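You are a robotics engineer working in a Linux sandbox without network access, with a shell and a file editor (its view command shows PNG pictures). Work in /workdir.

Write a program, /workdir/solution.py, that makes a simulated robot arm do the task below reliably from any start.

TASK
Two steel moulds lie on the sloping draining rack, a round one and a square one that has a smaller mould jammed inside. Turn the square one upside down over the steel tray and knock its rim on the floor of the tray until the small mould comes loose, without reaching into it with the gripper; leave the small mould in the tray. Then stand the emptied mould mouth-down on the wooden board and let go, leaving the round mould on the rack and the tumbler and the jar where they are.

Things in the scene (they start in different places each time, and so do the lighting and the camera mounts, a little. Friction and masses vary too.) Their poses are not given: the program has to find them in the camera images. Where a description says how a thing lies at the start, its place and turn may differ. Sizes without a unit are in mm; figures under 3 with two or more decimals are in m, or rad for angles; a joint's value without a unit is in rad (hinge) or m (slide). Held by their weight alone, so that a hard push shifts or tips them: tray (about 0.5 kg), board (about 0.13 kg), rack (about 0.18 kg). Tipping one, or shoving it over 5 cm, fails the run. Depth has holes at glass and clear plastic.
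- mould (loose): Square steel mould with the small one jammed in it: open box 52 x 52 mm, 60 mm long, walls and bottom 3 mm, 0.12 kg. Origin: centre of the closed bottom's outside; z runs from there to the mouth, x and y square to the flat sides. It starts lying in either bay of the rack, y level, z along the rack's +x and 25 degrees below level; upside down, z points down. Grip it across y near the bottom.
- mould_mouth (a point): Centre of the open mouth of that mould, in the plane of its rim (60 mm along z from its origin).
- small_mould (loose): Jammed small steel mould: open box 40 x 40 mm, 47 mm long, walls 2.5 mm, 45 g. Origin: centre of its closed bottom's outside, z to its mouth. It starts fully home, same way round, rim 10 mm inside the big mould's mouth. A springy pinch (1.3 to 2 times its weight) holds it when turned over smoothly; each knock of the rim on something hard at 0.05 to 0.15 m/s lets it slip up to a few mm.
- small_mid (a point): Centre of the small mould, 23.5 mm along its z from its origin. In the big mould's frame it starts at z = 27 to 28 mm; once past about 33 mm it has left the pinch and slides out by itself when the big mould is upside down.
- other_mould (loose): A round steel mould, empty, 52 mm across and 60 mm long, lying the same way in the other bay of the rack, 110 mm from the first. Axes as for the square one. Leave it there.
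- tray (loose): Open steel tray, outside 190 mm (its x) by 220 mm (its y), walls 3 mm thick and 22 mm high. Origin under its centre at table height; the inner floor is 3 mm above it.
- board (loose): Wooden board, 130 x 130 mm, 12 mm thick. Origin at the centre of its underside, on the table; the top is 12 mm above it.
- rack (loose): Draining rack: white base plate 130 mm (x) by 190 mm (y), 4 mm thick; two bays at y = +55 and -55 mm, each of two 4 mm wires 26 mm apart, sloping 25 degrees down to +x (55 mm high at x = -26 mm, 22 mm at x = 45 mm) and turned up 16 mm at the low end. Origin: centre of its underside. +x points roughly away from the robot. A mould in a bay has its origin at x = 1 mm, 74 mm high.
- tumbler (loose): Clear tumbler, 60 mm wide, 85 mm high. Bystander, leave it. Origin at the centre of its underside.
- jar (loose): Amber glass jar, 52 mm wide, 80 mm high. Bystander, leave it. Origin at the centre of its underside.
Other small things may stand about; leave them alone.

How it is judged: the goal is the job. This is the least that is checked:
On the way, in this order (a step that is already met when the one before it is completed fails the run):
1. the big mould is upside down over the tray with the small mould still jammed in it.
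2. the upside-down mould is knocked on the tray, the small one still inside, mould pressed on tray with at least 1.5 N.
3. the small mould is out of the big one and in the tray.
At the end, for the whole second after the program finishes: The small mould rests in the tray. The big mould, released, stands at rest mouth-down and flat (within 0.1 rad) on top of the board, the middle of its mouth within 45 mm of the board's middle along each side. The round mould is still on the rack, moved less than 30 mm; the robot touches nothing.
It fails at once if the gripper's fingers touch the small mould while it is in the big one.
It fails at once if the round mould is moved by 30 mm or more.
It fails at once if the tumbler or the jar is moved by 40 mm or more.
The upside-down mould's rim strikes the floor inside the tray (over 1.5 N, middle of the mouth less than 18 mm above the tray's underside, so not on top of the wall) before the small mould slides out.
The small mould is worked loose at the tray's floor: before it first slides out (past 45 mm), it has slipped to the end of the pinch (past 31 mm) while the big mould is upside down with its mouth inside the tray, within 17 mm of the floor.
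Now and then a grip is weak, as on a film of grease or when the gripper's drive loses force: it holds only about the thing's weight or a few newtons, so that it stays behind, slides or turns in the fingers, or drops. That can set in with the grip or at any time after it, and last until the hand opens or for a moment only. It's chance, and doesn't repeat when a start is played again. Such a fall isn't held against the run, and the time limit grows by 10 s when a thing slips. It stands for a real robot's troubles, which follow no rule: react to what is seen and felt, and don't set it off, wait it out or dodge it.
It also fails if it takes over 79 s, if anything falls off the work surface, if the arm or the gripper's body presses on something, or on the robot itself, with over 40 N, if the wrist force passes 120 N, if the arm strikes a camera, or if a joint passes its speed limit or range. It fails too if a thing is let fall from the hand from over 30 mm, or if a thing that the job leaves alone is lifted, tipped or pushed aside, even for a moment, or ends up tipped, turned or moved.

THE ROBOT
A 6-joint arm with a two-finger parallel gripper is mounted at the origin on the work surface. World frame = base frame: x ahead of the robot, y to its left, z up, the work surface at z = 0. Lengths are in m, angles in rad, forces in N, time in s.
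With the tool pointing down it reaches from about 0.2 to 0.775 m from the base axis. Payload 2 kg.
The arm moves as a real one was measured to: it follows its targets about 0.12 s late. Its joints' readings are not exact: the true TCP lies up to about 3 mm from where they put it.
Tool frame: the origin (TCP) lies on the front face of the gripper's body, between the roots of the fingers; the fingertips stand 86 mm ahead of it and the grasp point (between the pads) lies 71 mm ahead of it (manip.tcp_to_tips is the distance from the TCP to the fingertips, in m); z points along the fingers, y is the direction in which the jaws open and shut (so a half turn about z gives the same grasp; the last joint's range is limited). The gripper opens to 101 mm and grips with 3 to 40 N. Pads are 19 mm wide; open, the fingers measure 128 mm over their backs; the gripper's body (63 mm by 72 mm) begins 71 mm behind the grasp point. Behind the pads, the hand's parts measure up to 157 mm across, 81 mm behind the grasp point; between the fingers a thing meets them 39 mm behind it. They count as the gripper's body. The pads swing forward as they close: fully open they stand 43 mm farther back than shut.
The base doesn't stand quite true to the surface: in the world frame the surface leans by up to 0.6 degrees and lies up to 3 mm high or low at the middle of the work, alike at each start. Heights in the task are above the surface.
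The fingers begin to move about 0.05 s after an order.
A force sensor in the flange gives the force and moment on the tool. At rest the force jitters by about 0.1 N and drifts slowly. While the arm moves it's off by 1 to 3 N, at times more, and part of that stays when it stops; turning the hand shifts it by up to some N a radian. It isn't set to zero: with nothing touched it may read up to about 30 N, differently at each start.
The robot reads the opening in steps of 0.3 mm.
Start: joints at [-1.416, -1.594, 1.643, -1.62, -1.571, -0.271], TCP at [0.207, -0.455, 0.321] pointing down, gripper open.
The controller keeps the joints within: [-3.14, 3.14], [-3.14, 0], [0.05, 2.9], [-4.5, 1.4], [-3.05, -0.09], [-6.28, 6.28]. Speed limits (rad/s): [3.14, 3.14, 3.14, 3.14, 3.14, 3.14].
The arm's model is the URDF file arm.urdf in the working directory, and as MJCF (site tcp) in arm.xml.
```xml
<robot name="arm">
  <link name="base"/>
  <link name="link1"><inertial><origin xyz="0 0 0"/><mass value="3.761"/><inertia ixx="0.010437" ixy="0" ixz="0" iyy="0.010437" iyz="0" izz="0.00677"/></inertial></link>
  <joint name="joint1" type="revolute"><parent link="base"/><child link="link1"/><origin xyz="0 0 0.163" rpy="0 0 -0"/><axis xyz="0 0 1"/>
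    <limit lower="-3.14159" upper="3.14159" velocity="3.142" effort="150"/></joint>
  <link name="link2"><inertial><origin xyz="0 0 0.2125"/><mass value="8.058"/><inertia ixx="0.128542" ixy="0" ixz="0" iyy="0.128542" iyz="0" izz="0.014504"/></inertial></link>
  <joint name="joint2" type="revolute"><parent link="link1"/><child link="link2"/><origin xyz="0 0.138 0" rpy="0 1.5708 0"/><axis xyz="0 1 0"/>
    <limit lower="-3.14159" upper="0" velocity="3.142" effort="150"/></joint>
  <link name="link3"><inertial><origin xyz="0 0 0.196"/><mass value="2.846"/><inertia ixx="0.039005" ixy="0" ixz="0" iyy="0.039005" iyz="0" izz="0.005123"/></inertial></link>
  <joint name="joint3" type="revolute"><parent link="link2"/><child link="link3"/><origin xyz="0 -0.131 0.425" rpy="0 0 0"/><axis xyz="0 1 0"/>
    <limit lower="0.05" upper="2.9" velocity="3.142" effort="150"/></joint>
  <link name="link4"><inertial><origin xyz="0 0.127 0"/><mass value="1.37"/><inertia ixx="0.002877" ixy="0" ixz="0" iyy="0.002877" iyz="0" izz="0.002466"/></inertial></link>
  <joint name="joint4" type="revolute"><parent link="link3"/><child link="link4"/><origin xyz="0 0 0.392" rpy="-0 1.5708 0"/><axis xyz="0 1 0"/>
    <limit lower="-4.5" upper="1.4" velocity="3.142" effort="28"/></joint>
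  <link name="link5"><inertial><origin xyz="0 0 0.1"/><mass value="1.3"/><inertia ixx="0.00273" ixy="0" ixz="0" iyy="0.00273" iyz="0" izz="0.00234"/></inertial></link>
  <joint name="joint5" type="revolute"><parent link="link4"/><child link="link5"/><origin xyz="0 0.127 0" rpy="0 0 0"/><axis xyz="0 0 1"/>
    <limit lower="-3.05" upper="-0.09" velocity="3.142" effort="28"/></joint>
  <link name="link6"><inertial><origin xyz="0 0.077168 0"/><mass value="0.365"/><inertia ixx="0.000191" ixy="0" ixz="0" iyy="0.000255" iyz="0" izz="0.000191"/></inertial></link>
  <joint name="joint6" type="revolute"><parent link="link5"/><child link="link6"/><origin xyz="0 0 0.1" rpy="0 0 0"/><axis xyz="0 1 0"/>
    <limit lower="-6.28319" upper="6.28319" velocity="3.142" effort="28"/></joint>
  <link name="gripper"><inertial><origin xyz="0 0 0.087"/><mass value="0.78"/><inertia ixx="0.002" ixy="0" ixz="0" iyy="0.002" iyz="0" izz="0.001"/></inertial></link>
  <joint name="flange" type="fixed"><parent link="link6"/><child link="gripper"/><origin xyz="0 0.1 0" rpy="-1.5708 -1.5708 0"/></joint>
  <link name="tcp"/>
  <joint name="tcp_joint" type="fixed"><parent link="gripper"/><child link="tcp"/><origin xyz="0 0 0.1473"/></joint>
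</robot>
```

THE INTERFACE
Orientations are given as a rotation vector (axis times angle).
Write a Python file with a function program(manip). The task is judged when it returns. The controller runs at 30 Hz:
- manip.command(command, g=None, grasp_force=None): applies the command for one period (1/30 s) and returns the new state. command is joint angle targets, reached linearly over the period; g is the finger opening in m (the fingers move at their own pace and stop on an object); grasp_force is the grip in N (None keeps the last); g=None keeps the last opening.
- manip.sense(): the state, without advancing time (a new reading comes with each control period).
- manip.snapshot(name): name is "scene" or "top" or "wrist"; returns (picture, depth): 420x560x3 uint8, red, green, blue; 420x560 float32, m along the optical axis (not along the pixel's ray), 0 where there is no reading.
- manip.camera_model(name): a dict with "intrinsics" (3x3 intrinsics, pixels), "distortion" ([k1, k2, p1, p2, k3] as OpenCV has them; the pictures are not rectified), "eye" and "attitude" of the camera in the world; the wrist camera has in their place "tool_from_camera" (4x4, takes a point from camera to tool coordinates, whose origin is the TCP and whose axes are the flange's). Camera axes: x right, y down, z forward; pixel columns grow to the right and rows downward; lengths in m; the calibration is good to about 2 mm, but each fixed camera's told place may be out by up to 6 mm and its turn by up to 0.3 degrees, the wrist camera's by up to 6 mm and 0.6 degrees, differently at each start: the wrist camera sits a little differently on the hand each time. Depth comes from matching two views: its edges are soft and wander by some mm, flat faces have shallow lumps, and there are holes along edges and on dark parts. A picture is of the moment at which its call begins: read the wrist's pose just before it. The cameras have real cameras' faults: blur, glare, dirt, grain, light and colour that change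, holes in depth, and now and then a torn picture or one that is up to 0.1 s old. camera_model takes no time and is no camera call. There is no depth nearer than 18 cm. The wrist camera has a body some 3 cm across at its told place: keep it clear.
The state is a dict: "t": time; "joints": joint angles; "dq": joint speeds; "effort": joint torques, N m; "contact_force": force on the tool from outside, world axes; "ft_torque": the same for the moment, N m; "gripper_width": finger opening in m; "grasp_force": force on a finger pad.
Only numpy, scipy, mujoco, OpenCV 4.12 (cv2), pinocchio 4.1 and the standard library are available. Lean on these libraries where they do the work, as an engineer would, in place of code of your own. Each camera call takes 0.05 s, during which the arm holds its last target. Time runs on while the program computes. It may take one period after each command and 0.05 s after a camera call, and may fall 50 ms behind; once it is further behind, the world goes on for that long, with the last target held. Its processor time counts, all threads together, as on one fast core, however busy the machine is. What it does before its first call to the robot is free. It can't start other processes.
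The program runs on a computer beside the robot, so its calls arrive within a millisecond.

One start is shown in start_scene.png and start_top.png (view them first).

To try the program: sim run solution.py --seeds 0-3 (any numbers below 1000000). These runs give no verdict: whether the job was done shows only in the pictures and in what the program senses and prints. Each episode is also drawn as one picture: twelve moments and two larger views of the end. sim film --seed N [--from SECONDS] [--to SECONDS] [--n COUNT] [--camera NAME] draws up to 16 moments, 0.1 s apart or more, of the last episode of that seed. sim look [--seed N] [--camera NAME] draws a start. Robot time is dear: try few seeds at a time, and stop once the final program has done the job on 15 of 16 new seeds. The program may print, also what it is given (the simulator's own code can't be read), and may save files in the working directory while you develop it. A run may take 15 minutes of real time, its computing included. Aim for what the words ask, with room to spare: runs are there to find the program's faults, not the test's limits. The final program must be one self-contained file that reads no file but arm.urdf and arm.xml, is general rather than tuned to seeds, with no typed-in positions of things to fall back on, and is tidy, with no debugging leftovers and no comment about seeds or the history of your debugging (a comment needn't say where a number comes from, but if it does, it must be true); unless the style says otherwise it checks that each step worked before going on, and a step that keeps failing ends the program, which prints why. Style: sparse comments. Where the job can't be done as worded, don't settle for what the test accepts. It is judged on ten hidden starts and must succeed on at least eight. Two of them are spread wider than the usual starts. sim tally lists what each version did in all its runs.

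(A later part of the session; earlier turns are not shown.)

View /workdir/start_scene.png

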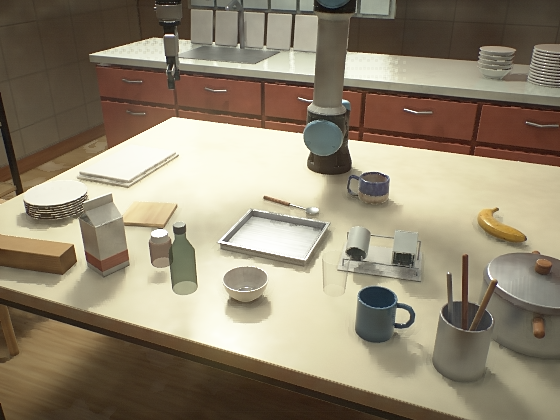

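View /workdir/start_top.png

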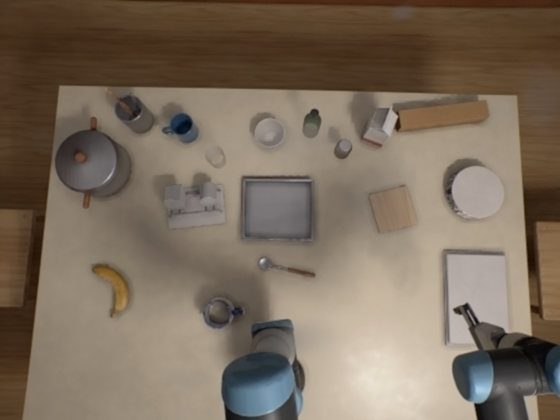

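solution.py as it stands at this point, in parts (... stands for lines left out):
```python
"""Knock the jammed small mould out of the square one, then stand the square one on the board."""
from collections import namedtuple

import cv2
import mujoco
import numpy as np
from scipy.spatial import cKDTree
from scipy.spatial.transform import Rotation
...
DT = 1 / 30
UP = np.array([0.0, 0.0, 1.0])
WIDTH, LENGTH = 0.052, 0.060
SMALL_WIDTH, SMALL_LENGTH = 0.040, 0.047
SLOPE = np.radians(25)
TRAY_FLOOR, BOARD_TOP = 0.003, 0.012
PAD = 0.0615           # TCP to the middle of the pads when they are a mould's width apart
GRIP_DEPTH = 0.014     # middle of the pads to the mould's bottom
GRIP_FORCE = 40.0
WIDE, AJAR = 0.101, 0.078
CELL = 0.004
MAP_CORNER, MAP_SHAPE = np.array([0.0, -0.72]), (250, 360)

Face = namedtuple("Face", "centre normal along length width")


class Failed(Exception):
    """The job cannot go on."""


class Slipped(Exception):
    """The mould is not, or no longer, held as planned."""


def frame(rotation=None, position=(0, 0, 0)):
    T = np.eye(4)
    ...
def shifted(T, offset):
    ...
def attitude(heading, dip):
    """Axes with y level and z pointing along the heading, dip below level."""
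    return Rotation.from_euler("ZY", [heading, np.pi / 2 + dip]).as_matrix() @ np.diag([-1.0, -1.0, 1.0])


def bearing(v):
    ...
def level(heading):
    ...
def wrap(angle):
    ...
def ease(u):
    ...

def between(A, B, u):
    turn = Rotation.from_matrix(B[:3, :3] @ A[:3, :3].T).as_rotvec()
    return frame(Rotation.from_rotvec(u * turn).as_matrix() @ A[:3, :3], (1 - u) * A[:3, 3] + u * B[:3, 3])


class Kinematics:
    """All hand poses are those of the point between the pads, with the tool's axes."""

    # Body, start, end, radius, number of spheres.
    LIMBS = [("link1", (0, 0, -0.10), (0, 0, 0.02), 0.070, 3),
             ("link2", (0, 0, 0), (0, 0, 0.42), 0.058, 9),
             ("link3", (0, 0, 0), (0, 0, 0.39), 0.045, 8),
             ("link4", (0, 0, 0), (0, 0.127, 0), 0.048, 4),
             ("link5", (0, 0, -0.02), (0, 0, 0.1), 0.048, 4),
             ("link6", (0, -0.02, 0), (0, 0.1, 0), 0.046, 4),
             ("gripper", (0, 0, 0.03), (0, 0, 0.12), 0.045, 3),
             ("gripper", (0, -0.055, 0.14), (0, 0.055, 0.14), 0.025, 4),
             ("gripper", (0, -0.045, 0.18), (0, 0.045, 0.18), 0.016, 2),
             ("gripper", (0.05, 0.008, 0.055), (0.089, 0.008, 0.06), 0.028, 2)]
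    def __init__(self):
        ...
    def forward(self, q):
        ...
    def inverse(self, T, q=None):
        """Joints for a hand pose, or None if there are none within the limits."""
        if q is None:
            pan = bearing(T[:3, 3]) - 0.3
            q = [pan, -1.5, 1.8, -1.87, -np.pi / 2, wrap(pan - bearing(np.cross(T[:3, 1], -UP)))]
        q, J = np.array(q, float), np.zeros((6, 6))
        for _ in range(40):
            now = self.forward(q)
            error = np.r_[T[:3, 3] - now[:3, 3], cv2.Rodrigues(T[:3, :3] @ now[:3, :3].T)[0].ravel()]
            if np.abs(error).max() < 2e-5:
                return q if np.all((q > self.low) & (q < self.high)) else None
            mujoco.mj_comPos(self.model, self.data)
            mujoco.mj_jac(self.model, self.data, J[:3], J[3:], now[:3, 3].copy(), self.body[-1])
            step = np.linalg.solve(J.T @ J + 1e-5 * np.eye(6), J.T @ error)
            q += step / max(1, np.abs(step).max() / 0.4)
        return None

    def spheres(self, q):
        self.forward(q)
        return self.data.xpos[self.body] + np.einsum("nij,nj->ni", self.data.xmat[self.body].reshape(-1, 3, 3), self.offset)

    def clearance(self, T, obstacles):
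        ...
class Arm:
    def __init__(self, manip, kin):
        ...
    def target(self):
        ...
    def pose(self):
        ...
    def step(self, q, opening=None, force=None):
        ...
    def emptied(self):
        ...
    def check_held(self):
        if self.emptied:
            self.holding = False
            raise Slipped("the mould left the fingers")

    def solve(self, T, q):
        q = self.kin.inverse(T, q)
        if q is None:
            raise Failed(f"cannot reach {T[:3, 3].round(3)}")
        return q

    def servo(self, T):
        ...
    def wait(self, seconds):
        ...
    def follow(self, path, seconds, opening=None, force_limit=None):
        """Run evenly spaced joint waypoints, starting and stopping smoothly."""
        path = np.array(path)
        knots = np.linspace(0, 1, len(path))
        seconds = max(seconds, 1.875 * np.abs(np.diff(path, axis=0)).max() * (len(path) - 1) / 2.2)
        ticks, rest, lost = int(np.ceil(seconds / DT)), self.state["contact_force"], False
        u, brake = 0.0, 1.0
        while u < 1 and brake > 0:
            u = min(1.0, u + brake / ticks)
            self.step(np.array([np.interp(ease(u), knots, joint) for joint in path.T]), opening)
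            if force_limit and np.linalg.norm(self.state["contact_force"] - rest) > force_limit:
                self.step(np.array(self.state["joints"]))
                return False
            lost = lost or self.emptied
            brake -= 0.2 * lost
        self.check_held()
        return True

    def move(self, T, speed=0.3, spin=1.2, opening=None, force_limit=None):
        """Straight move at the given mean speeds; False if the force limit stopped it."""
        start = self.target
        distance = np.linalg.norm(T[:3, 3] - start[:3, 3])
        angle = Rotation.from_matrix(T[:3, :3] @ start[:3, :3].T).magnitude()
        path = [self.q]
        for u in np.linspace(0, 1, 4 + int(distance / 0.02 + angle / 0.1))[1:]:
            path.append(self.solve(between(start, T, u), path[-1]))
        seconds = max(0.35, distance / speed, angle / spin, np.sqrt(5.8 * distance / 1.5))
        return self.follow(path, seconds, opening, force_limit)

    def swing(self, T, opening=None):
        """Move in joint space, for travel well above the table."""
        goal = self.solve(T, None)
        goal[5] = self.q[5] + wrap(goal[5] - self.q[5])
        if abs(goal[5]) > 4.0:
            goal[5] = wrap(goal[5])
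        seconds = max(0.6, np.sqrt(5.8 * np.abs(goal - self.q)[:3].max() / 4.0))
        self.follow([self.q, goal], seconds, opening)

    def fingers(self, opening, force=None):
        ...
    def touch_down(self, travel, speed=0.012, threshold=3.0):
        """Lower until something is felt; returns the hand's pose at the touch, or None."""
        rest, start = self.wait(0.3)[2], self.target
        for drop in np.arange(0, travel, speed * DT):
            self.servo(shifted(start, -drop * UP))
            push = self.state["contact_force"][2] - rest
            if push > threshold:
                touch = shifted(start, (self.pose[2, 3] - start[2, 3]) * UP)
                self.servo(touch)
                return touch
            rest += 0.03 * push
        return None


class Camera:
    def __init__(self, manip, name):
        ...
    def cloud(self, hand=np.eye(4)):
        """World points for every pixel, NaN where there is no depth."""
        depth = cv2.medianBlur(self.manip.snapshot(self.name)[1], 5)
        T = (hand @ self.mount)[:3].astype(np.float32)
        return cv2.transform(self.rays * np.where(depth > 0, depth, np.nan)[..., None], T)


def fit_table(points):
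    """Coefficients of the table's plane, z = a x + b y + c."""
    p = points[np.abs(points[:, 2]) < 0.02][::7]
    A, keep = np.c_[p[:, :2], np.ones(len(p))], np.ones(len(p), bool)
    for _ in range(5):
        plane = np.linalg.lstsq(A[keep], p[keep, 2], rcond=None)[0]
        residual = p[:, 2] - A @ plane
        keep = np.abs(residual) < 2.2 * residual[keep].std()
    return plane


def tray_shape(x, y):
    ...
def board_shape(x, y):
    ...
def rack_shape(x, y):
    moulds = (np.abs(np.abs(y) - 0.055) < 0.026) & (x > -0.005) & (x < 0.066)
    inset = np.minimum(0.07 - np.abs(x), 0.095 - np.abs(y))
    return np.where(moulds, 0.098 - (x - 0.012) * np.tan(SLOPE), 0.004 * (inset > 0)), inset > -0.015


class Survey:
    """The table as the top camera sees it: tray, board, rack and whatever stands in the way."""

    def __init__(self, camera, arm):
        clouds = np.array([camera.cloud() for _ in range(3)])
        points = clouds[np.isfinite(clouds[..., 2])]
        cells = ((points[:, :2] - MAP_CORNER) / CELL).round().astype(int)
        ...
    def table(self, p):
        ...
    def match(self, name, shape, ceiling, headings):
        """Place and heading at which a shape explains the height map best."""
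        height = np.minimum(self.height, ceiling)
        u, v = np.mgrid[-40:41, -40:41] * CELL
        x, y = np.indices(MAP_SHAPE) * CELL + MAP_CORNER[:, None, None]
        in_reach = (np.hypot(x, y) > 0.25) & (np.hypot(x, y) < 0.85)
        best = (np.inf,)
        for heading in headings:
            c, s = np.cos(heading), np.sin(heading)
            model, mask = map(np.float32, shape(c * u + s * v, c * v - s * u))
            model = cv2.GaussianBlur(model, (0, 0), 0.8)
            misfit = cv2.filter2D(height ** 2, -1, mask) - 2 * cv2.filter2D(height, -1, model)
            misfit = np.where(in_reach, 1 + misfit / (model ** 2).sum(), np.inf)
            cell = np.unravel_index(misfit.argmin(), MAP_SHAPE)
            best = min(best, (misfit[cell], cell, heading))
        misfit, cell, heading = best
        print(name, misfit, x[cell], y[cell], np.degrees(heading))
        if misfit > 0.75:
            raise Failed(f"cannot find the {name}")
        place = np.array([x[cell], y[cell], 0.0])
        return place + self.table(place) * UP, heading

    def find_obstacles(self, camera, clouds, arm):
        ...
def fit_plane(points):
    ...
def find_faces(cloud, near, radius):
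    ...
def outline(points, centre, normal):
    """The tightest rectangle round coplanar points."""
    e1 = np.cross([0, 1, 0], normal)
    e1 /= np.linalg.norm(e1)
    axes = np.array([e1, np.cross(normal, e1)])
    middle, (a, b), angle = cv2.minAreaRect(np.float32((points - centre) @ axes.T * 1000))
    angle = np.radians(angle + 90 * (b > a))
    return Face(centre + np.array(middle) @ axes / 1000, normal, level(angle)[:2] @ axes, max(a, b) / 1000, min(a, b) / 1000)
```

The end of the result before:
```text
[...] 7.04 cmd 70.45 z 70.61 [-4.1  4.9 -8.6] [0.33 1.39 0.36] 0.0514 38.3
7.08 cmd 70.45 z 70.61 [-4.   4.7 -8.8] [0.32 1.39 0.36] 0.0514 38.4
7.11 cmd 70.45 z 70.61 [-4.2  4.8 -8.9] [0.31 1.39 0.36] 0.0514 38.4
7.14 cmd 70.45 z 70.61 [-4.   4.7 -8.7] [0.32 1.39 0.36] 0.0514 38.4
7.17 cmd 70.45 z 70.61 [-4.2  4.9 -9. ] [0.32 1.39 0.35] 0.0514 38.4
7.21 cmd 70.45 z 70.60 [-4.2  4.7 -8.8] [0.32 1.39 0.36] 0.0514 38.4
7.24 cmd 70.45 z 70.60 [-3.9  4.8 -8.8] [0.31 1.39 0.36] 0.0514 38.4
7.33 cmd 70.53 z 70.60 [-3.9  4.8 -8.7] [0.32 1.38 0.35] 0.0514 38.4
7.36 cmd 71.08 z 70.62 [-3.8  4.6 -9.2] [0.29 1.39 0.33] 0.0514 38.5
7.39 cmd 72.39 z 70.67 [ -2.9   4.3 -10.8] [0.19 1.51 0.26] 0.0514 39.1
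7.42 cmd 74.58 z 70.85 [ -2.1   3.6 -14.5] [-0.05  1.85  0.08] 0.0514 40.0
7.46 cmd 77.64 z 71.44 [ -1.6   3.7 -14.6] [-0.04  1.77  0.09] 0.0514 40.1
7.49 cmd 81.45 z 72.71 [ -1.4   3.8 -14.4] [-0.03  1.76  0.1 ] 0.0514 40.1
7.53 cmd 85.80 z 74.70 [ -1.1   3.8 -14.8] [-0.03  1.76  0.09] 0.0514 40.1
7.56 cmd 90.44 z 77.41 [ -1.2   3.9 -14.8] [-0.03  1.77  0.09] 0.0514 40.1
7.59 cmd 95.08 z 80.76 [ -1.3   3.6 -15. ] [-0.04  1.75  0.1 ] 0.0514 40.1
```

```bash
cd /workdir; cat > solution.py <<'E'
"""Knock the jammed small mould out of the square one, then stand the square one on the board."""
from collections import namedtuple

import cv2
import mujoco
import numpy as np
from scipy.spatial import cKDTree
from scipy.spatial.transform import Rotation

cv2.setNumThreads(1)

DT = 1 / 30
UP = np.array([0.0, 0.0, 1.0])
WIDTH, LENGTH = 0.052, 0.060
SMALL_WEIGHT = 0.44
SLOPE = np.radians(25)
TRAY_FLOOR, BOARD_TOP = 0.003, 0.012
PAD = 0.0615             # TCP to the middle of the pads when they are a mould's width apart
FLANGE_TO_PAD = 0.1473 + PAD
GRIP_DEPTH = 0.014       # middle of the pads to the mould's bottom
GRIP_FORCE = 40.0
WIDE, AJAR, SHUT = 0.101, 0.078, 0.036
HOVER = 0.040
KNOCK_RISE = 0.011
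KNOCK_LEAD = 0.007       # aimed this far below the floor, the lagging arm strikes at speed
CELL = 0.004
MAP_CORNER, MAP_SHAPE = np.array([0.0, -0.72]), (250, 360)

Face = namedtuple("Face", "centre normal along length width fill")


class Failed(Exception):
    """The job cannot go on."""


class Retry(Exception):
    """The mould has to be found and gripped anew."""


def frame(rotation=np.eye(3), position=(0, 0, 0)):
    T = np.eye(4)
    T[:3, :3], T[:3, 3] = rotation, position
    return T


def shifted(T, offset):
    return frame(T[:3, :3], T[:3, 3] + offset)


def at_height(T, z):
    return shifted(T, (z - T[2, 3]) * UP)


def about(axis, angle):
    return Rotation.from_euler(axis, angle).as_matrix()


def attitude(heading, dip):
    """Axes with y level and z pointing along the heading, dip below level."""
    return about("z", heading) @ about("y", np.pi / 2 + dip) @ about("z", np.pi)


def heading_of(T):
    return bearing(np.cross(UP, T[:3, 1]))


def bearing(v):
    return np.arctan2(v[1], v[0])


def level(heading):
    return np.array([np.cos(heading), np.sin(heading), 0.0])


def apart(a, b):
    return np.hypot(a[..., 0] - b[0], a[..., 1] - b[1])


def wrap(angle):
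    return (angle + np.pi) % (2 * np.pi) - np.pi


def ease(u):
    return u ** 3 * (10 - 15 * u + 6 * u * u)


def between(A, B, u):
    turn = Rotation.from_matrix(B[:3, :3] @ A[:3, :3].T).as_rotvec()
    return frame(Rotation.from_rotvec(u * turn).as_matrix() @ A[:3, :3], (1 - u) * A[:3, 3] + u * B[:3, 3])


def seen_from(T, points):
    return (points - T[:3, 3]) @ T[:3, :3]


def corners(mould):
    box = np.array([(x, y, z) for x in (-0.5, 0.5) for y in (-0.5, 0.5) for z in (0, 1)]) * (WIDTH, WIDTH, LENGTH)
    return box @ mould[:3, :3].T + mould[:3, 3]


class Kinematics:
    """All hand poses are those of the point between the pads, with the tool's axes."""

    # The arm as rows of spheres: body, start, end, radius, count.
    LIMBS = [("link1", (0, 0, -0.10), (0, 0, 0.02), 0.070, 3),
             ("link2", (0, 0, 0), (0, 0, 0.42), 0.058, 9),
             ("link3", (0, 0, 0), (0, 0, 0.39), 0.045, 8),
             ("link4", (0, 0, 0), (0, 0.127, 0), 0.048, 4),
             ("link5", (0, 0, -0.02), (0, 0, 0.1), 0.048, 4),
             ("link6", (0, -0.02, 0), (0, 0.1, 0), 0.046, 4),
             ("gripper", (0, 0, 0.03), (0, 0, 0.12), 0.045, 3),
             ("gripper", (0, -0.055, 0.14), (0, 0.055, 0.14), 0.022, 4),
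             ("gripper", (0, -0.045, 0.175), (0, 0.045, 0.175), 0.014, 2),
             ("gripper", (0, -0.042, 0.205), (0, 0.042, 0.205), 0.011, 2),
             ("gripper", (0.05, 0.008, 0.055), (0.089, 0.008, 0.06), 0.026, 2)]

    def __init__(self):
        self.model = mujoco.MjModel.from_xml_path("arm.xml")
        self.data = mujoco.MjData(self.model)
        self.low, self.high = self.model.jnt_range.T + [[0.06], [-0.06]]
        spheres = [(self.model.body(name).id, p, r) for name, a, b, r, n in self.LIMBS for p in np.linspace(a, b, n)]
        self.body, self.offset, self.radius = map(np.array, zip(*spheres))
        inner, outer = self.body[:, None], self.body[None, :]
        self.pairs = np.nonzero((inner <= 2) & (outer >= 4) | (inner == 3) & (outer == 7))

    def forward(self, q):
        self.data.qpos[:] = q
        mujoco.mj_kinematics(self.model, self.data)
        R = self.data.site_xmat[0].reshape(3, 3)
        return frame(R, self.data.site_xpos[0] + PAD * R[:, 2])

    def inverse(self, T, q=None):
        """Joints for a hand pose, or None if there are none within the limits."""
        if q is None:
            pan = bearing(T[:3, 3] - 0.3 * T[:3, 2]) - 0.3
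            q = [pan, -1.5, 1.8, -1.87, -np.pi / 2, wrap(pan - heading_of(T))]
        q, J = np.array(q, float), np.zeros((6, 6))
        for _ in range(25):
            now = self.forward(q)
            error = np.r_[T[:3, 3] - now[:3, 3], cv2.Rodrigues(T[:3, :3] @ now[:3, :3].T)[0].ravel()]
            if np.abs(error).max() < 2e-5:
                return q if np.all((q > self.low) & (q < self.high)) else None
            mujoco.mj_comPos(self.model, self.data)
            mujoco.mj_jac(self.model, self.data, J[:3], J[3:], now[:3, 3].copy(), self.body[-1])
            step = np.linalg.solve(J.T @ J + 1e-5 * np.eye(6), J.T @ error)
            q += step / max(1, np.abs(step).max() / 0.4)
        return None

    def spheres(self, q):
        self.forward(q)
        axes = self.data.xmat[self.body].reshape(-1, 3, 3)
        return self.data.xpos[self.body] + np.einsum("nij,nj->ni", axes, self.offset)

    def crowding(self, T, obstacles):
        """0 for a roomy pose, about 1 for each graze of the arm, table or an obstacle; inf if out of reach."""
        q = self.inverse(T)
        if q is None or q[2] < 0.45 or abs(q[4] + np.pi / 2) > 1.2:
            return np.inf
        c, r, (i, j), outer = self.spheres(q), self.radius, self.pairs, self.body >= 3
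        free = np.minimum(obstacles.query(c[outer], distance_upper_bound=0.09)[0], c[outer, 2])
        gaps = np.r_[free - r[outer], (np.linalg.norm(c[i] - c[j], axis=1) - r[i] - r[j]).min()]
        return (np.maximum(0, 1 - gaps / 0.03) ** 2).sum()


class Arm:
    def __init__(self, manip, kin):
        self.manip, self.kin = manip, kin
        self.state = manip.sense()
        self.q = np.array(self.state["joints"])
        self.holding = False
        self.last_held = None

    @property
    def target(self):
        return self.kin.forward(self.q)

    @property
    def pose(self):
        return self.kin.forward(self.manip.sense()["joints"])

    @property
    def lost(self):
        return self.holding and self.state["gripper_width"] < WIDTH - 0.005

    def step(self, q, opening=None, force=None):
        self.q = q
        self.state = self.manip.command(q, opening, force)
        if self.holding and not self.lost:
            self.last_held = self.pose[:3, 3]

    def check_held(self):
        if self.lost:
            self.holding = False
            raise Retry("the mould left the fingers")

    def solve(self, T, q):
        q = self.kin.inverse(T, q)
        if q is None:
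            raise Failed(f"cannot reach {T[:3, 3].round(3)}")
        return q

    def servo(self, T):
        self.step(self.solve(T, self.q))
        self.check_held()

    def wait(self, seconds):
        """Hold still; returns the mean force and moment over the last half of the wait."""
        readings = []
        for _ in range(round(seconds / DT)):
            self.step(self.q)
            self.check_held()
            readings.append((self.state["contact_force"], self.state["ft_torque"]))
        return np.mean(readings[len(readings) // 2:], axis=0)

    def follow(self, path, seconds, opening=None, force_limit=None):
        """Run evenly spaced joint waypoints, starting and stopping smoothly."""
        path = np.array(path)
        knots = np.linspace(0, 1, len(path))
        seconds = max(seconds, 0.85 * np.abs(np.diff(path, axis=0)).max() * (len(path) - 1))
        rest, u, pace = self.state["contact_force"], 0.0, 1.0
        while u < 1 and pace > 0:
            u = min(1.0, u + pace * DT / seconds)
            self.step(np.array([np.interp(ease(u), knots, joint) for joint in path.T]), opening)
            if force_limit and np.linalg.norm(self.state["contact_force"] - rest) > force_limit:
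                self.step(np.array(self.state["joints"]))
                return False
            pace -= 0.2 * self.lost
        self.check_held()
        return True

    def move(self, T, speed=0.3, spin=1.2, opening=None, force_limit=None):
        """Straight move at the given mean speeds; False if the force limit stopped it."""
        start = self.target
        distance = np.linalg.norm(T[:3, 3] - start[:3, 3])
        angle = Rotation.from_matrix(T[:3, :3] @ start[:3, :3].T).magnitude()
        path = [self.q]
        for u in np.linspace(0, 1, 4 + int(distance / 0.02 + angle / 0.1))[1:]:
            path.append(self.solve(between(start, T, u), path[-1]))
        seconds = max(0.3, distance / speed, angle / spin, 2 * np.sqrt(distance))
        return self.follow(path, seconds, opening, force_limit)

    def swing(self, T, opening=None):
        """Move in joint space, for travel well above the table."""
        goal = self.solve(T, None)
        goal[5] = self.q[5] + wrap(goal[5] - self.q[5])
        if abs(goal[5]) > 3.5:
            goal[5] = wrap(goal[5])
        self.follow([self.q, goal], max(0.6, 1.2 * np.sqrt(np.abs(goal - self.q)[:3].max())), opening)

    def fingers(self, opening):
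        widths = []
        while len(widths) < 45 and (len(widths) < 7 or np.ptp(widths[-4:]) > 0.0004):
            self.step(self.q, opening, GRIP_FORCE)
            widths.append(self.state["gripper_width"])
        return widths[-1]

    def touch_down(self, lowest, speed=0.012):
        """Lower until something is felt; returns the hand's pose at the touch, or None."""
        rest, start = self.wait(0.3)[0, 2], self.target
        for z in np.arange(start[2, 3], lowest, -speed * DT):
            self.servo(at_height(start, z))
            push = self.state["contact_force"][2] - rest
            if push > 2.5:
                touch = at_height(start, self.pose[2, 3])
                self.servo(touch)
                return touch
            rest += 0.03 * push
        return None


class Camera:
    def __init__(self, manip, name):
        self.manip, self.name = manip, name
        model = manip.camera_model(name)
        self.K, distortion = np.array(model["intrinsics"]), np.array(model["distortion"])
        if name == "wrist":
            self.mount = shifted(np.array(model["tool_from_camera"]), -PAD * UP)
        else:
            self.mount = frame(Rotation.from_rotvec(model["attitude"]).as_matrix(), model["eye"])
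        x, y = cv2.initInverseRectificationMap(self.K, distortion, None, np.eye(3), (560, 420), cv2.CV_32FC1)
        self.rays = np.dstack([x, y, np.ones_like(x)])

    def cloud(self, hand=np.eye(4)):
        """World points for every pixel, NaN where there is no depth."""
        depth = cv2.medianBlur(self.manip.snapshot(self.name)[1], 5)
        T = (hand @ self.mount)[:3].astype(np.float32)
        return cv2.transform(self.rays * np.where(depth > 0, depth, np.nan)[..., None], T)

    def pixels(self, points):
        p = seen_from(self.mount, points) @ self.K.T
        return p[:, :2] / p[:, 2:]

    def aimed_at(self, point, heading, dip, distance):
        """The hand pose that shows a point just above the picture's middle, clear of the fingers."""
        R = attitude(heading, dip)
        return frame(R, point - R @ (self.mount @ [0, -0.14 * distance, distance, 1])[:3])


def fit_table(points):
    """Coefficients of the table's plane, z = a x + b y + c."""
    p = points[np.abs(points[:, 2]) < 0.02][::7]
    A, keep = np.c_[p[:, :2], np.ones(len(p))], np.ones(len(p), bool)
    for _ in range(5):
        plane = np.linalg.lstsq(A[keep], p[keep, 2], rcond=None)[0]
        residual = p[:, 2] - A @ plane
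        keep = np.abs(residual) < 2.2 * residual[keep].std()
    return plane


def tray_shape(x, y):
    inset = np.minimum(0.095 - np.abs(x), 0.110 - np.abs(y))
    return np.select([inset > 0.007, inset > -0.006], [TRAY_FLOOR, 0.018], 0), inset > -0.025


def board_shape(x, y):
    inset = 0.065 - np.maximum(np.abs(x), np.abs(y))
    return np.where(inset > 0, BOARD_TOP, 0), inset > -0.02


def rack_shape(x, y):
    moulds = (np.abs(np.abs(y) - 0.055) < WIDTH / 2) & (x > -0.005) & (x < 0.066)
    inset = np.minimum(0.07 - np.abs(x), 0.095 - np.abs(y))
    return np.where(moulds, 0.098 - (x - 0.012) * np.tan(SLOPE), 0.004 * (inset > 0)), inset > -0.015


def thinned(points):
    return np.unique((points / 0.008).round(), axis=0) * 0.008


class Survey:
    """The table as the top camera sees it: tray, board, rack and whatever stands in the way."""

    def __init__(self, camera, arm):
        clouds = np.array([camera.cloud() for _ in range(3)])
        points = clouds[np.isfinite(clouds[..., 2])]
        cells = ((points[:, :2] - MAP_CORNER) / CELL).round().astype(int)
        keep = np.all((cells >= 0) & (cells < MAP_SHAPE), axis=1) & (points[:, 2] > -0.03)
        points, cells = points[keep], np.ravel_multi_index(cells[keep].T, MAP_SHAPE)
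        self.plane = fit_table(points)
        count = np.bincount(cells, minlength=np.prod(MAP_SHAPE))
        total = np.bincount(cells, points[:, 2] - self.table(points), count.size)
        self.height = np.float32(total / np.maximum(count, 1)).reshape(MAP_SHAPE)
        self.rack = self.match("rack", rack_shape, 0.11, np.arange(-90, 91, 7.5))
        self.tray = self.match("tray", tray_shape, 0.03, np.arange(-90, 90, 5))
        self.board = self.match("board", board_shape, 0.03, np.arange(-45, 45, 7.5))
        self.clutter = self.find_clutter(camera, clouds, arm)

    def table(self, p):
        return p[..., :2] @ self.plane[:2] + self.plane[2]

    def match(self, name, shape, ceiling, headings):
        """The pose at which a shape explains the height map best."""
        height = np.minimum(self.height, ceiling)
        u, v = np.mgrid[-40:41, -40:41] * CELL
        x, y = np.indices(MAP_SHAPE) * CELL + MAP_CORNER[:, None, None]
        in_reach = np.abs(np.hypot(x, y) - 0.55) < 0.3
        best = (np.inf,)
        for heading in np.radians(headings):
            c, s = np.cos(heading), np.sin(heading)
            model, mask = map(np.float32, shape(c * u + s * v, c * v - s * u))
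            model = cv2.GaussianBlur(model, (0, 0), 0.8)
            misfit = cv2.filter2D(height ** 2, -1, mask) - 2 * cv2.filter2D(height, -1, model)
            misfit = np.where(in_reach, 1 + misfit / (model ** 2).sum(), np.inf)
            cell = np.unravel_index(misfit.argmin(), MAP_SHAPE)
            best = min(best, (misfit[cell], cell, heading))
        misfit, cell, heading = best
        print(name, round(misfit, 2), round(x[cell], 3), round(y[cell], 3), round(np.degrees(heading)))  # DEV
        if misfit > 0.75:
            raise Failed(f"cannot find the {name}")
        place = np.array([x[cell], y[cell], 0.0])
        return frame(about("z", heading), place + self.table(place) * UP)

    def find_clutter(self, camera, clouds, arm):
        tops = clouds[0][::2, ::2].reshape(-1, 3)
        tops = tops[(tops[:, 2] > 0.018) & (tops[:, 2] < 0.3)]
        # Glass shows as a hole in the depth.
        holes = cv2.morphologyEx(np.uint8(np.isnan(clouds[..., 2]).all(axis=0)), cv2.MORPH_OPEN, np.ones((5, 5)))
        rays, eye = camera.rays[holes > 0] @ camera.mount[:3, :3].T, camera.mount[:3, 3]
        glass = eye + rays * ((0.085 - eye[2]) / rays[:, 2:])
        for thing, radius in ((self.rack, 0.11), (self.tray, 0.12), (self.board, 0.07), (frame(), 0.25)):
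            glass = glass[apart(glass, thing[:3, 3]) > radius]
        tops = thinned(np.vstack([tops, glass]))
        tops = tops[(cKDTree(arm.kin.spheres(arm.q)).query(tops)[0] > 0.09) & (apart(tops, (0, 0)) > 0.14)]
        columns = np.vstack([tops - drop * UP for drop in np.arange(0, 0.2, 0.02)])
        return columns[columns[:, 2] > 0.01]


def fit_plane(points):
    centre = points.mean(axis=0)
    spread, axes = np.linalg.eigh(np.cov(points.T))
    return centre, axes[:, 0] * np.copysign(1, axes[2, 0]), np.sqrt(abs(spread[0]))


def outline(points, centre, normal):
    """The tightest rectangle round coplanar points."""
    first = np.cross([0, 1, 0], normal)
    axes = np.array([first, np.cross(normal, first)]) / np.linalg.norm(first)
    hull = cv2.convexHull(np.float32((points - centre) @ axes.T * 1000))
    middle, (a, b), angle = cv2.minAreaRect(hull)
    along = level(np.radians(angle + 90 * (b > a)))[:2] @ axes
    return Face(centre + np.array(middle) @ axes / 1000, normal, along,
                max(a, b) / 1000, min(a, b) / 1000, cv2.contourArea(hull) / (a * b))


def find_faces(cloud, near, radius):
    """Flat, upward patches at about a mould's height, grown from a grid of seed pixels."""
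    mask = (cloud[..., 2] > 0.025) & (cloud[..., 2] < 0.135) & (apart(cloud, near) < radius)
    unused, faces = mask.copy(), []
    for row, col in 12 * np.argwhere(mask[::12, ::12]):
        patch = np.s_[max(row - 6, 0):row + 7, max(col - 6, 0):col + 7]
        if unused[patch].sum() < 140:
            continue
        centre, normal, roughness = fit_plane(cloud[patch][mask[patch]])
        if normal[2] < 0.65 or roughness > 0.0008:
            continue
        top, left = max(row - 110, 0), max(col - 110, 0)
        window = np.s_[top:row + 110, left:col + 110]
        points = cloud[window]
        distance = np.where(mask[window], np.linalg.norm(points - centre, axis=2), np.inf)
        for reach in (0.015, 0.035, 0.09, 0.09):
            flat = (distance < reach) & (np.abs(points @ np.float32(normal) - centre @ normal) < 0.0018)
            solid = cv2.morphologyEx(np.uint8(flat), cv2.MORPH_CLOSE, np.ones((3, 3)))
            labels = cv2.connectedComponents(cv2.morphologyEx(solid, cv2.MORPH_OPEN, np.ones((9, 9))))[1]
            flat &= (labels == labels[row - top, col - left]) & (labels > 0)
            if flat.sum() < 100:
                break
            centre, normal, _ = fit_plane(points[flat][::3])
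        else:
            unused[window] &= ~flat
            if normal[2] > 0.65:
                faces.append(outline(points[flat], centre, normal))
    return faces


def mould_face(cloud, near, radius):
    """The square mould's upper face; the round mould, the small one and round lids do not pass."""
    faces = [f for f in find_faces(cloud, near, radius) if f.width > 0.035]  # DEV
    for f in faces: print("   ", f.centre.round(4), f.normal.round(2), round(f.length, 4), round(f.width, 4), round(f.fill, 2))  # DEV
    faces = [f for f in faces if abs(f.width - WIDTH) < 0.005 and f.length < LENGTH + 0.006 and f.fill > 0.86]
    return max(faces, key=lambda f: f.fill, default=None)


def mould_under_side(face, axis):
    R = np.c_[face.normal, np.cross(axis, face.normal), axis]
    return frame(R, face.centre - R @ (WIDTH / 2, 0, LENGTH / 2))


def grip(lean):
    """The hand in the mould's frame, leaning off its axis; steep grips sit higher to keep the palm clear."""
    return frame(about("y", -lean), (max(0, lean - 0.5) * 0.018, 0, GRIP_DEPTH))


class Job:
    def __init__(self, manip):
        self.kin = Kinematics()
        top, self.wrist = Camera(manip, "top"), Camera(manip, "wrist")
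        self.arm = Arm(manip, self.kin)
        self.site = Survey(top, self.arm)
        self.obstacles = cKDTree(self.site.clutter)
        self.in_hand = None
        self.freed = False

    def run(self):
        mould, cloud = self.find_on_rack()
        for _ in range(5):
            try:
                self.pick(mould, cloud)
                if not self.freed:
                    self.knock_out()
                self.carry_to(self.site.board[:3, 3] + BOARD_TOP * UP)
                self.set_down(self.site.board[2, 3] + BOARD_TOP)
            except Retry as trouble:
                print(f"{self.arm.state['t']:.1f} s: {trouble}")
            self.withdraw()
            mould, cloud = self.find_again()
            if self.freed and self.stands_on_board(mould):
                return
        raise Failed("the mould would not stay gripped or placed")

    def stands_on_board(self, mould):
        mouth = seen_from(self.site.board, mould[:3, 3] + LENGTH * mould[:3, 2])
        return mould[2, 2] < -0.99 and np.abs(mouth[:2]).max() < 0.033 and abs(mouth[2] - BOARD_TOP) < 0.012

    def stands_in_tray(self, mould):
        mouth = seen_from(self.site.tray, mould[:3, 3] + LENGTH * mould[:3, 2])
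        return mould[2, 2] < -0.97 and np.all(np.abs(mouth[:2]) < (0.07, 0.085))

    def choose(self, options, purpose, obstacles=None):
        """Of (penalty, hand poses, result) options, the result with the most room for the least penalty."""
        best = (np.inf, None)
        for cost, poses, result in sorted(options, key=lambda option: option[0]):
            for T in poses:
                if cost < best[0]:
                    cost += self.kin.crowding(T, obstacles or self.obstacles)
            if cost < best[0]:
                best = (cost, result)
        print("  ", purpose, round(best[0], 2), round(self.arm.state["t"], 1))  # DEV
        if best[1] is None:
            raise Failed(f"no way to {purpose}")
        return best[1]

    def view(self, point, distance, directions):
        """Aim the wrist camera at a point from the first roomy (heading, dip)."""
        poses = [self.wrist.aimed_at(point, heading, np.radians(dip), distance) for heading, dip in directions]
        self.arm.swing(self.choose([(0.1 * i, [T], T) for i, T in enumerate(poses)], "look"), WIDE)
        self.arm.wait(0.3)

    def sight(self, near, radius):
        for _ in range(2):
            cloud = self.wrist.cloud(self.arm.pose)
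            face = mould_face(cloud, near, radius)
            if face:
                break
        return face, cloud

    def find_on_rack(self):
        """See the mould from three sides, which also gives the error in the wrist camera's place."""
        near, radius, distance = (self.site.rack @ (0.04, 0, 0.085, 1))[:3], 0.13, 0.32
        ahead = bearing(self.site.rack[:3, 0])
        sides = [[(ahead - 1.3, 90), (ahead + 1.3, 90)], [(ahead, 100), (ahead, 85)],
                 [(ahead, dip) for dip in (58, 66, 74, 82)]]
        faces, turns = [], []
        for directions in sides + [[(ahead + turn, 80), (ahead, 70)] for turn in (0.7, -0.7)]:
            self.view(near, distance, directions)
            face, cloud = self.sight(near, radius)
            if face and face.length > LENGTH - 0.005:
                faces.append(face)
                turns.append(self.arm.pose[:3, :3])
                near, radius, distance = face.centre, 0.06, 0.28
            if len(faces) == 3:
                break
        if not faces:
            raise Failed("cannot see the square mould on the rack")
        A = np.vstack([np.c_[np.eye(3), -R] for R in turns] + [0.2 * np.eye(6)[3:]])
        centre, error = np.split(np.linalg.lstsq(A, np.ravel([f.centre for f in faces] + [np.zeros(3)]), rcond=None)[0], 2)
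        print("cal", error.round(4), np.abs(A @ np.r_[centre, error] - np.ravel([f.centre for f in faces] + [np.zeros(3)]))[:-3].max().round(4))  # DEV
        self.wrist.mount[:3, 3] += error
        R = attitude(bearing(sum(f.along * -np.sign(f.along[2]) for f in faces)), SLOPE)
        clutter = self.site.clutter
        self.site.clutter = clutter[np.any(np.abs((clutter - centre) @ attitude(heading_of(R), 0))[:, 1:] > (0.045, 0.055), axis=1)]
        self.obstacles = cKDTree(self.site.clutter)
        return mould_under_side(Face(centre, R[:, 0], *face[2:]) if face else faces[-1]._replace(centre=centre, normal=R[:, 0]), R[:, 2]), cloud

    def find_again(self):
        """Look for the mould where it was last held, then round about."""
        last = self.arm.last_held
        places = [last, last] + [thing[:3, 3] for thing in (self.site.tray, self.site.rack, self.site.board)]
        for i, place in enumerate(places):
            near = np.r_[place[:2], 0.06]
            ahead = bearing(near) + (1.0 if i == 1 else 0.0)
            self.view(near, 0.34 if i == 0 else 0.42, [(ahead, 80), (ahead, 90), (ahead, 67)])
            face, cloud = self.sight(near, 0.2 if i == 0 else 0.28)
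            if face:
                break
        else:
            raise Failed("cannot find the square mould lying or standing mouth-down")
        if apart(face.centre, near) > 0.04:
            self.view(face.centre, 0.30, [(bearing(face.centre), dip) for dip in (80, 90, 67)])
            closer, cloud = self.sight(face.centre, 0.06)
            face = closer or face
        if face.length - face.width < (LENGTH - WIDTH) / 2:
            return frame(np.c_[face.along, np.cross(face.along, face.normal), -face.normal], face.centre), cloud
        return mould_under_side(face, self.mouth_direction(face)), cloud

    def mouth_direction(self, face):
        """Which way a lying mould opens: look at one end and see whether it is closed."""
        downhill = face.along * -np.copysign(1, face.along[2])
        if downhill @ self.site.rack[:3, :3] @ attitude(0, SLOPE)[:, 2] > 0.97 and face.centre[2] > 0.075:
            return downhill
        middle = face.centre - face.normal * WIDTH / 2
        options = []
        for end in (face.along, -face.along):
            for heading, dip, penalty in ((0, 110, 0), (0, 100, 0.2), (np.pi, 30, 0.4)):
                T = self.wrist.aimed_at(middle + end * LENGTH / 2, bearing(end) + heading, np.radians(dip), 0.34)
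                options.append((penalty + 0.1 * abs(wrap(heading_of(T) - heading_of(self.arm.target))), [T], (T, end)))
        T, end = self.choose(options, "see the mould's end")
        self.arm.swing(T)
        self.arm.wait(0.3)
        p = seen_from(mould_under_side(face, -end), self.wrist.cloud(self.arm.pose).reshape(-1, 3))
        depth = p[(np.abs(p[:, :2]) < 0.014).all(axis=1) & (np.abs(p[:, 2] - 0.02) < 0.03), 2]
        print("end", len(depth), np.percentile(depth, [10, 50, 90]) if len(depth) else None)  # DEV
        closed = np.count_nonzero(depth < 0.006) > max(100, len(depth) / 2)
        return -end if closed else end

    def pick(self, mould, cloud):
        arm, middle = self.arm, mould[:3, 3] + mould[:3, 2] * LENGTH / 2
        arm.last_held = middle
        points = cloud[::3, ::3].reshape(-1, 3)
        points = points[(points[:, 2] > 0.018) & (apart(points, middle) < 0.2)]
        others = np.abs(seen_from(mould, points) - (0, 0, LENGTH / 2)).max(axis=1) > 0.045
        obstacles = cKDTree(np.vstack([self.site.clutter, thinned(points[others])]))
        options = []
        for quarter in range(4):
            for lean in np.radians([20, 28, 36, 44, 52, 60]):
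                G = mould @ frame(about("z", quarter * np.pi / 2)) @ grip(lean)
                if G[2, 2] < -0.6 and G[2, 0] > -0.9 * np.sin(lean) - 0.15 and abs(G[2, 1]) < 0.5:
                    penalty = 1.2 * abs(lean - np.radians(28)) + 0.15 * abs(wrap(heading_of(G) - bearing(middle)))
                    options.append((penalty, [G, shifted(G, -0.06 * G[:3, 2])], (G, lean)))
        G, lean = self.choose(options, "grip the mould", obstacles)
        print("lean", np.degrees(lean), G[:3, 3].round(4))  # DEV
        before = shifted(G, -0.06 * G[:3, 2])
        if abs(wrap(heading_of(G) - heading_of(arm.target))) > 0.8:
            arm.swing(shifted(before, 0.09 * UP))
        arm.move(before, opening=AJAR)
        if not arm.move(G, speed=0.07, force_limit=10):
            raise Retry("the fingers met something on the way in")
        arm.wait(0.15)
        for _ in range(2):
            if abs(arm.fingers(SHUT) - WIDTH) < 0.004 and arm.state["grasp_force"] > GRIP_FORCE / 2:
                self.in_hand, arm.holding = np.linalg.inv(grip(lean)), True
                return
            arm.fingers(AJAR)
        raise Retry("the fingers did not close firmly on the mould")

    def mould(self):
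        return self.arm.target @ self.in_hand

    def inverted(self, spot, heading):
        """The hand pose that has the mould mouth-down on a spot."""
        return frame(attitude(heading, np.pi / 2), spot + LENGTH * UP) @ np.linalg.inv(self.in_hand)

    def carry_to(self, spot):
        """Carry the mould as it lies to above a spot, and there turn it mouth-down."""
        arm, start = self.arm, self.arm.target
        route = np.linspace(start[:3, 3], spot, 30)
        below = self.site.clutter[cKDTree(route[:, :2]).query(self.site.clutter[:, :2], distance_upper_bound=0.1)[0] < 0.068]
        lowest = corners(self.mould())[:, 2].min()
        rise = max(0.03 * (lowest < 0.05), np.max(below[:, 2], initial=0.035) + 0.02 - lowest)
        raised, options = shifted(start, rise * UP), []
        for turn in np.radians(np.arange(-180, 180, 15)):
            arrived = frame(about("z", turn) @ start[:3, :3], (*spot[:2], raised[2, 3]))
            heading = heading_of(arrived)
            down = self.inverted(spot, heading)
            penalty = 0.1 * abs(turn) + 0.15 * abs(wrap(heading - bearing(spot)))
            options.append((penalty, [down, arrived, between(raised, arrived, 0.5)], (arrived, heading)))
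        arrived, heading = self.choose(options, "hold the mould upside down there")
        print("carry", round(rise, 3), round(np.degrees(heading)))  # DEV
        if rise > 0.002:
            arm.move(raised, speed=0.09)
        arm.move(arrived)
        moved = self.check_seat()
        arm.move(self.inverted(spot + (HOVER + 0.01 * moved) * UP, heading), spin=0.8)
        if self.check_seat():
            moved = True
            arm.move(self.inverted(spot + (HOVER + 0.01) * UP, heading), spin=0.8)
        return moved

    def check_seat(self):
        """Has the mould shifted in the fingers? If so, update how it is held."""
        self.arm.wait(0.25)
        hand = self.arm.pose
        cloud = self.wrist.cloud(hand)
        box = self.wrist.pixels(corners(self.in_hand))
        col = int(box[:, 0].mean())
        band = cloud[:240, col - 20:col + 20]
        # The held mould is mostly too near to give depth, so it shows as a hole in the background.
        background = np.linalg.norm(band - hand[:3, 3], axis=2) > 0.08
        edge = np.percentile(240 - background[::-1].argmax(axis=0), 70)
        shift = edge - box[:, 1].min()
        side = seen_from(hand, band[int(edge) + 2:].reshape(-1, 3))
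        side = side[np.linalg.norm(side, axis=1) < 0.075][:, ::2]
        print("seat", round(shift, 1), len(side), round(self.arm.state["t"], 1))  # DEV
        if abs(shift) < 7:
            return False
        if len(side) > 100 and np.ptp(side, axis=0).max() > 0.008:
            axis = np.linalg.eigh(np.cov(side.T))[1][:, 1]
            R = about("y", np.arctan(axis[0] / axis[1]))
            p = np.insert(side, 1, 0, axis=1) @ R
            self.in_hand = frame(R, R @ (np.median(p[:, 0]) - WIDTH / 2, 0, p[:, 2].max() + 0.002 - LENGTH))
        elif shift > 20:
            R = about("y", np.arctan2(-hand[2, 0], -hand[2, 2]))
            self.in_hand = frame(R, -GRIP_DEPTH * R[:, 2])
        print("  in hand", np.degrees(np.arctan2(self.in_hand[0, 2], self.in_hand[2, 2])), self.in_hand[:3, 3])  # DEV
        return True

    def set_down(self, floor):
        """Lower the mould onto a surface by touch and let go."""
        arm = self.arm
        gap = corners(self.mould())[:, 2].min() - floor
        if gap > 0.018:
            arm.move(shifted(arm.target, (0.016 - gap) * UP), speed=0.04, force_limit=5)
        if arm.touch_down(max(floor + 0.028, arm.target[2, 3] - 0.035), speed=0.015) is None:
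            print("no touch was felt while setting the mould down")
        arm.wait(0.2)
        arm.holding = False
        arm.fingers(AJAR)

    def withdraw(self):
        arm = self.arm
        arm.holding = False
        arm.fingers(AJAR)
        back = shifted(arm.target, -0.05 * arm.target[:3, 2])
        arm.move(back)
        arm.move(at_height(back, max(back[2, 3], 0.19)), opening=WIDE)

    def knock_out(self):
        arm = self.arm
        floor = self.site.tray[2, 3] + TRAY_FLOOR
        if self.stands_in_tray(self.mould()):
            # The small mould may be loose already, so knock where it stands.
            spot = (self.mould() @ (0, 0, LENGTH, 1))[:3]
        else:
            spot = self.site.tray[:3, 3] + TRAY_FLOOR * UP
            if self.carry_to(spot):
                self.set_down(floor)
                raise Retry("the mould shifted in the fingers")
        down = self.inverted(spot, heading_of(arm.target))
        for _ in range(3):
            arm.move(shifted(down, 0.011 * UP), speed=0.06, force_limit=8)
            touch = arm.touch_down(down[2, 3] - 0.012)
            print("touch", None if touch is None else round(touch[2, 3] - down[2, 3], 4))  # DEV
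            if touch is None or not self.knock(touch):
                self.set_down(floor)
                raise Retry("the knocks did not land firmly")
            arm.move(shifted(touch, 0.072 * UP), speed=0.06)
            if self.small_mould_seen(spot):
                self.freed = True
                return
            down = touch
        raise Failed("the small mould would not come out")

    def knock(self, touch):
        """Knock until the small mould's weight is gone, or a round is over; False if the knocks go soft."""
        arm = self.arm
        arm.move(shifted(touch, KNOCK_RISE * UP))
        force, moment = arm.wait(0.5)
        lever = np.cross(touch[:3, 2] * FLANGE_TO_PAD, UP)
        stroke = np.r_[np.linspace(KNOCK_RISE, -KNOCK_LEAD, 7)[1:], np.linspace(-KNOCK_LEAD, KNOCK_RISE, 4)[1:]]
        soft = 0
        for _ in range(10):
            blow = 0
            for z in stroke:
                arm.servo(shifted(touch, z * UP))
                blow = max(blow, arm.state["contact_force"][2] - force[2])
            now = arm.wait(0.55)
            relief = (now[1] - moment) @ lever / (lever @ lever)
            print("knock", round(arm.state["t"], 1), round(blow, 1), round(relief, 2), round(now[0, 2] - force[2], 2))  # DEV
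            if relief > 0.6 * SMALL_WEIGHT and blow > 8:
                break
            soft = soft + 1 if blow < 8 else 0
            if soft == 2:
                return False
        return True

    def small_mould_seen(self, spot):
        """With the mould lifted clear, is something standing where it was knocked?"""
        arm = self.arm
        lean = np.arccos(-arm.target[2, 2])
        if lean > 0.6:
            arm.move(shifted(arm.target, (lean - 0.5) * 0.06 * level(heading_of(arm.target))))
        arm.wait(0.25)
        for _ in range(3):
            points = self.wrist.cloud(arm.pose).reshape(-1, 3)
            points = points[(apart(points, spot) < 0.055) & (np.abs(points[:, 2] - spot[2] - 0.04) < 0.015)]
            print("small", len(points))  # DEV
            if len(points) > 200:
                self.site.clutter = np.vstack([self.site.clutter, thinned(points)])
                self.obstacles = cKDTree(self.site.clutter)
                return True
        return False


def program(manip):
    try:
        Job(manip).run()
        print("Done: the small mould is in the tray and the square one stands on the board.")
    except Failed as reason:
        print(f"Stopped: {reason}.")
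E
cat > t2.py <<'E'
exec(open('solution.py').read()); exec(open('dev.py').read())
_p=program
def program(m):
    np.set_printoptions(precision=4,suppress=True)
    m=Log(m)
    try: _p(m)
    finally: m.save()
E
sim run t2.py --seeds 0-1
```

```text
seed 0: ran (35.75 s, 0.45 s of it while the program computed)
  peaks (forces smoothed over 0.04 s; joint_speed as a share of its limit): {'wrist_N': 32.44, 'joint_speed': 0.67}
  printed:
    rack 0.15 0.444 -0.392 0
    tray 0.2 0.512 0.028 -10
    board 0.04 0.652 0.288 -22
       look 0.0 0.1
        [ 0.4825 -0.3234  0.0898] [ 0.4  -0.    0.91] 0.0603 0.0509 0.95
       look 0.0 1.8
        [ 0.482  -0.3279  0.0895] [ 0.42 -0.01  0.91] 0.0588 0.0505 0.99
       look 0.0 3.1
        [ 0.4818 -0.3283  0.0859] [ 0.41 -0.    0.91] 0.062 0.0516 0.97
    cal [ 0.0037 -0.0018  0.0012] 0.0009
       grip the mould 0.22 4.6
    lean 28.0 [ 0.46   -0.3265  0.0709]
       hold the mould upside down there 0.01 6.5
    carry 0.04 0
    seat -0.6 142 8.5
    seat -0.6 155 10.5
    touch 0.0011
    knock 14.0 37.2 0.03 -0.22
    knock 14.8 36.3 0.1 -0.21
    knock 15.7 33.0 0.1 -0.29
    knock 16.5 29.8 0.18 0.01
    knock 17.4 27.5 0.15 0.1
    knock 18.2 25.4 0.08 -0.1
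    knock 19.0 24.2 0.11 -0.34
    knock 19.9 23.0 0.04 0.27
    knock 20.7 22.8 0.02 -0.12
    knock 21.5 22.3 0.17 0.19
    small 29
    small 26
    small 35
    touch -0.0012
    knock 27.1 44.9 0.58 0.1
    small 2868
       hold the mould upside down there 0.13 28.4
    carry 0.006 -15
    seat 0.4 62 30.3
    seat 0.4 92 31.0
    Stopped: cannot reach [0.675 0.282 0.166].
    saved data/r4_4922.pkl
seed 1: ran (27.58 s, 0.45 s of it while the program computed)
  peaks (forces smoothed over 0.04 s; joint_speed as a share of its limit): {'wrist_N': 30.73, 'joint_speed': 0.67}
  printed:
    rack 0.14 0.4 -0.292 7
    tray 0.23 0.46 0.028 10
    board 0.04 0.576 0.256 0
       look 0.0 0.1
        [ 0.4461 -0.3372  0.0889] [0.41 0.01 0.91] 0.0592 0.0514 0.97
       look 0.0 1.8
        [ 0.44   -0.3387  0.0894] [0.42 0.02 0.91] 0.0589 0.0525 0.97
       look 0.0 3.3
        [ 0.4393 -0.3388  0.0867] [0.41 0.02 0.91] 0.0614 0.0512 0.97
    cal [0.0036 0.0039 0.0016] 0.0002
       grip the mould 0.11 4.6
    lean 28.0 [ 0.4184 -0.3439  0.0705]
       hold the mould upside down there 0.0 6.6
    carry 0.073 4
    seat 4.6 504 9.0
    seat 1.6 615 10.7
    touch 0.0087
    knock 13.6 45.6 -0.01 -0.18
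    knock 14.4 40.2 0.03 -0.32
    knock 15.2 37.7 0.05 -0.47
    knock 16.1 36.9 0.09 -0.54
    knock 16.9 35.2 0.13 0.22
    knock 17.8 34.8 0.74 -0.12
    small 3334
       hold the mould upside down there 0.05 19.1
    carry 0.0 4
    seat 4.6 444 20.4
    seat 3.6 480 21.1
       look 0.0 24.7
        [0.5693 0.2554 0.0752] [0.01 0.   1.  ] 0.0541 0.0528 0.94
    Done: the small mould is in the tray and the square one stands on the board.
    saved data/r3_4923.pkl
seed 0 drawn, picture: /workdir/pics/film_5_0.png
seed 1 drawn, picture: /workdir/pics/film_5_1.png
2 run
```

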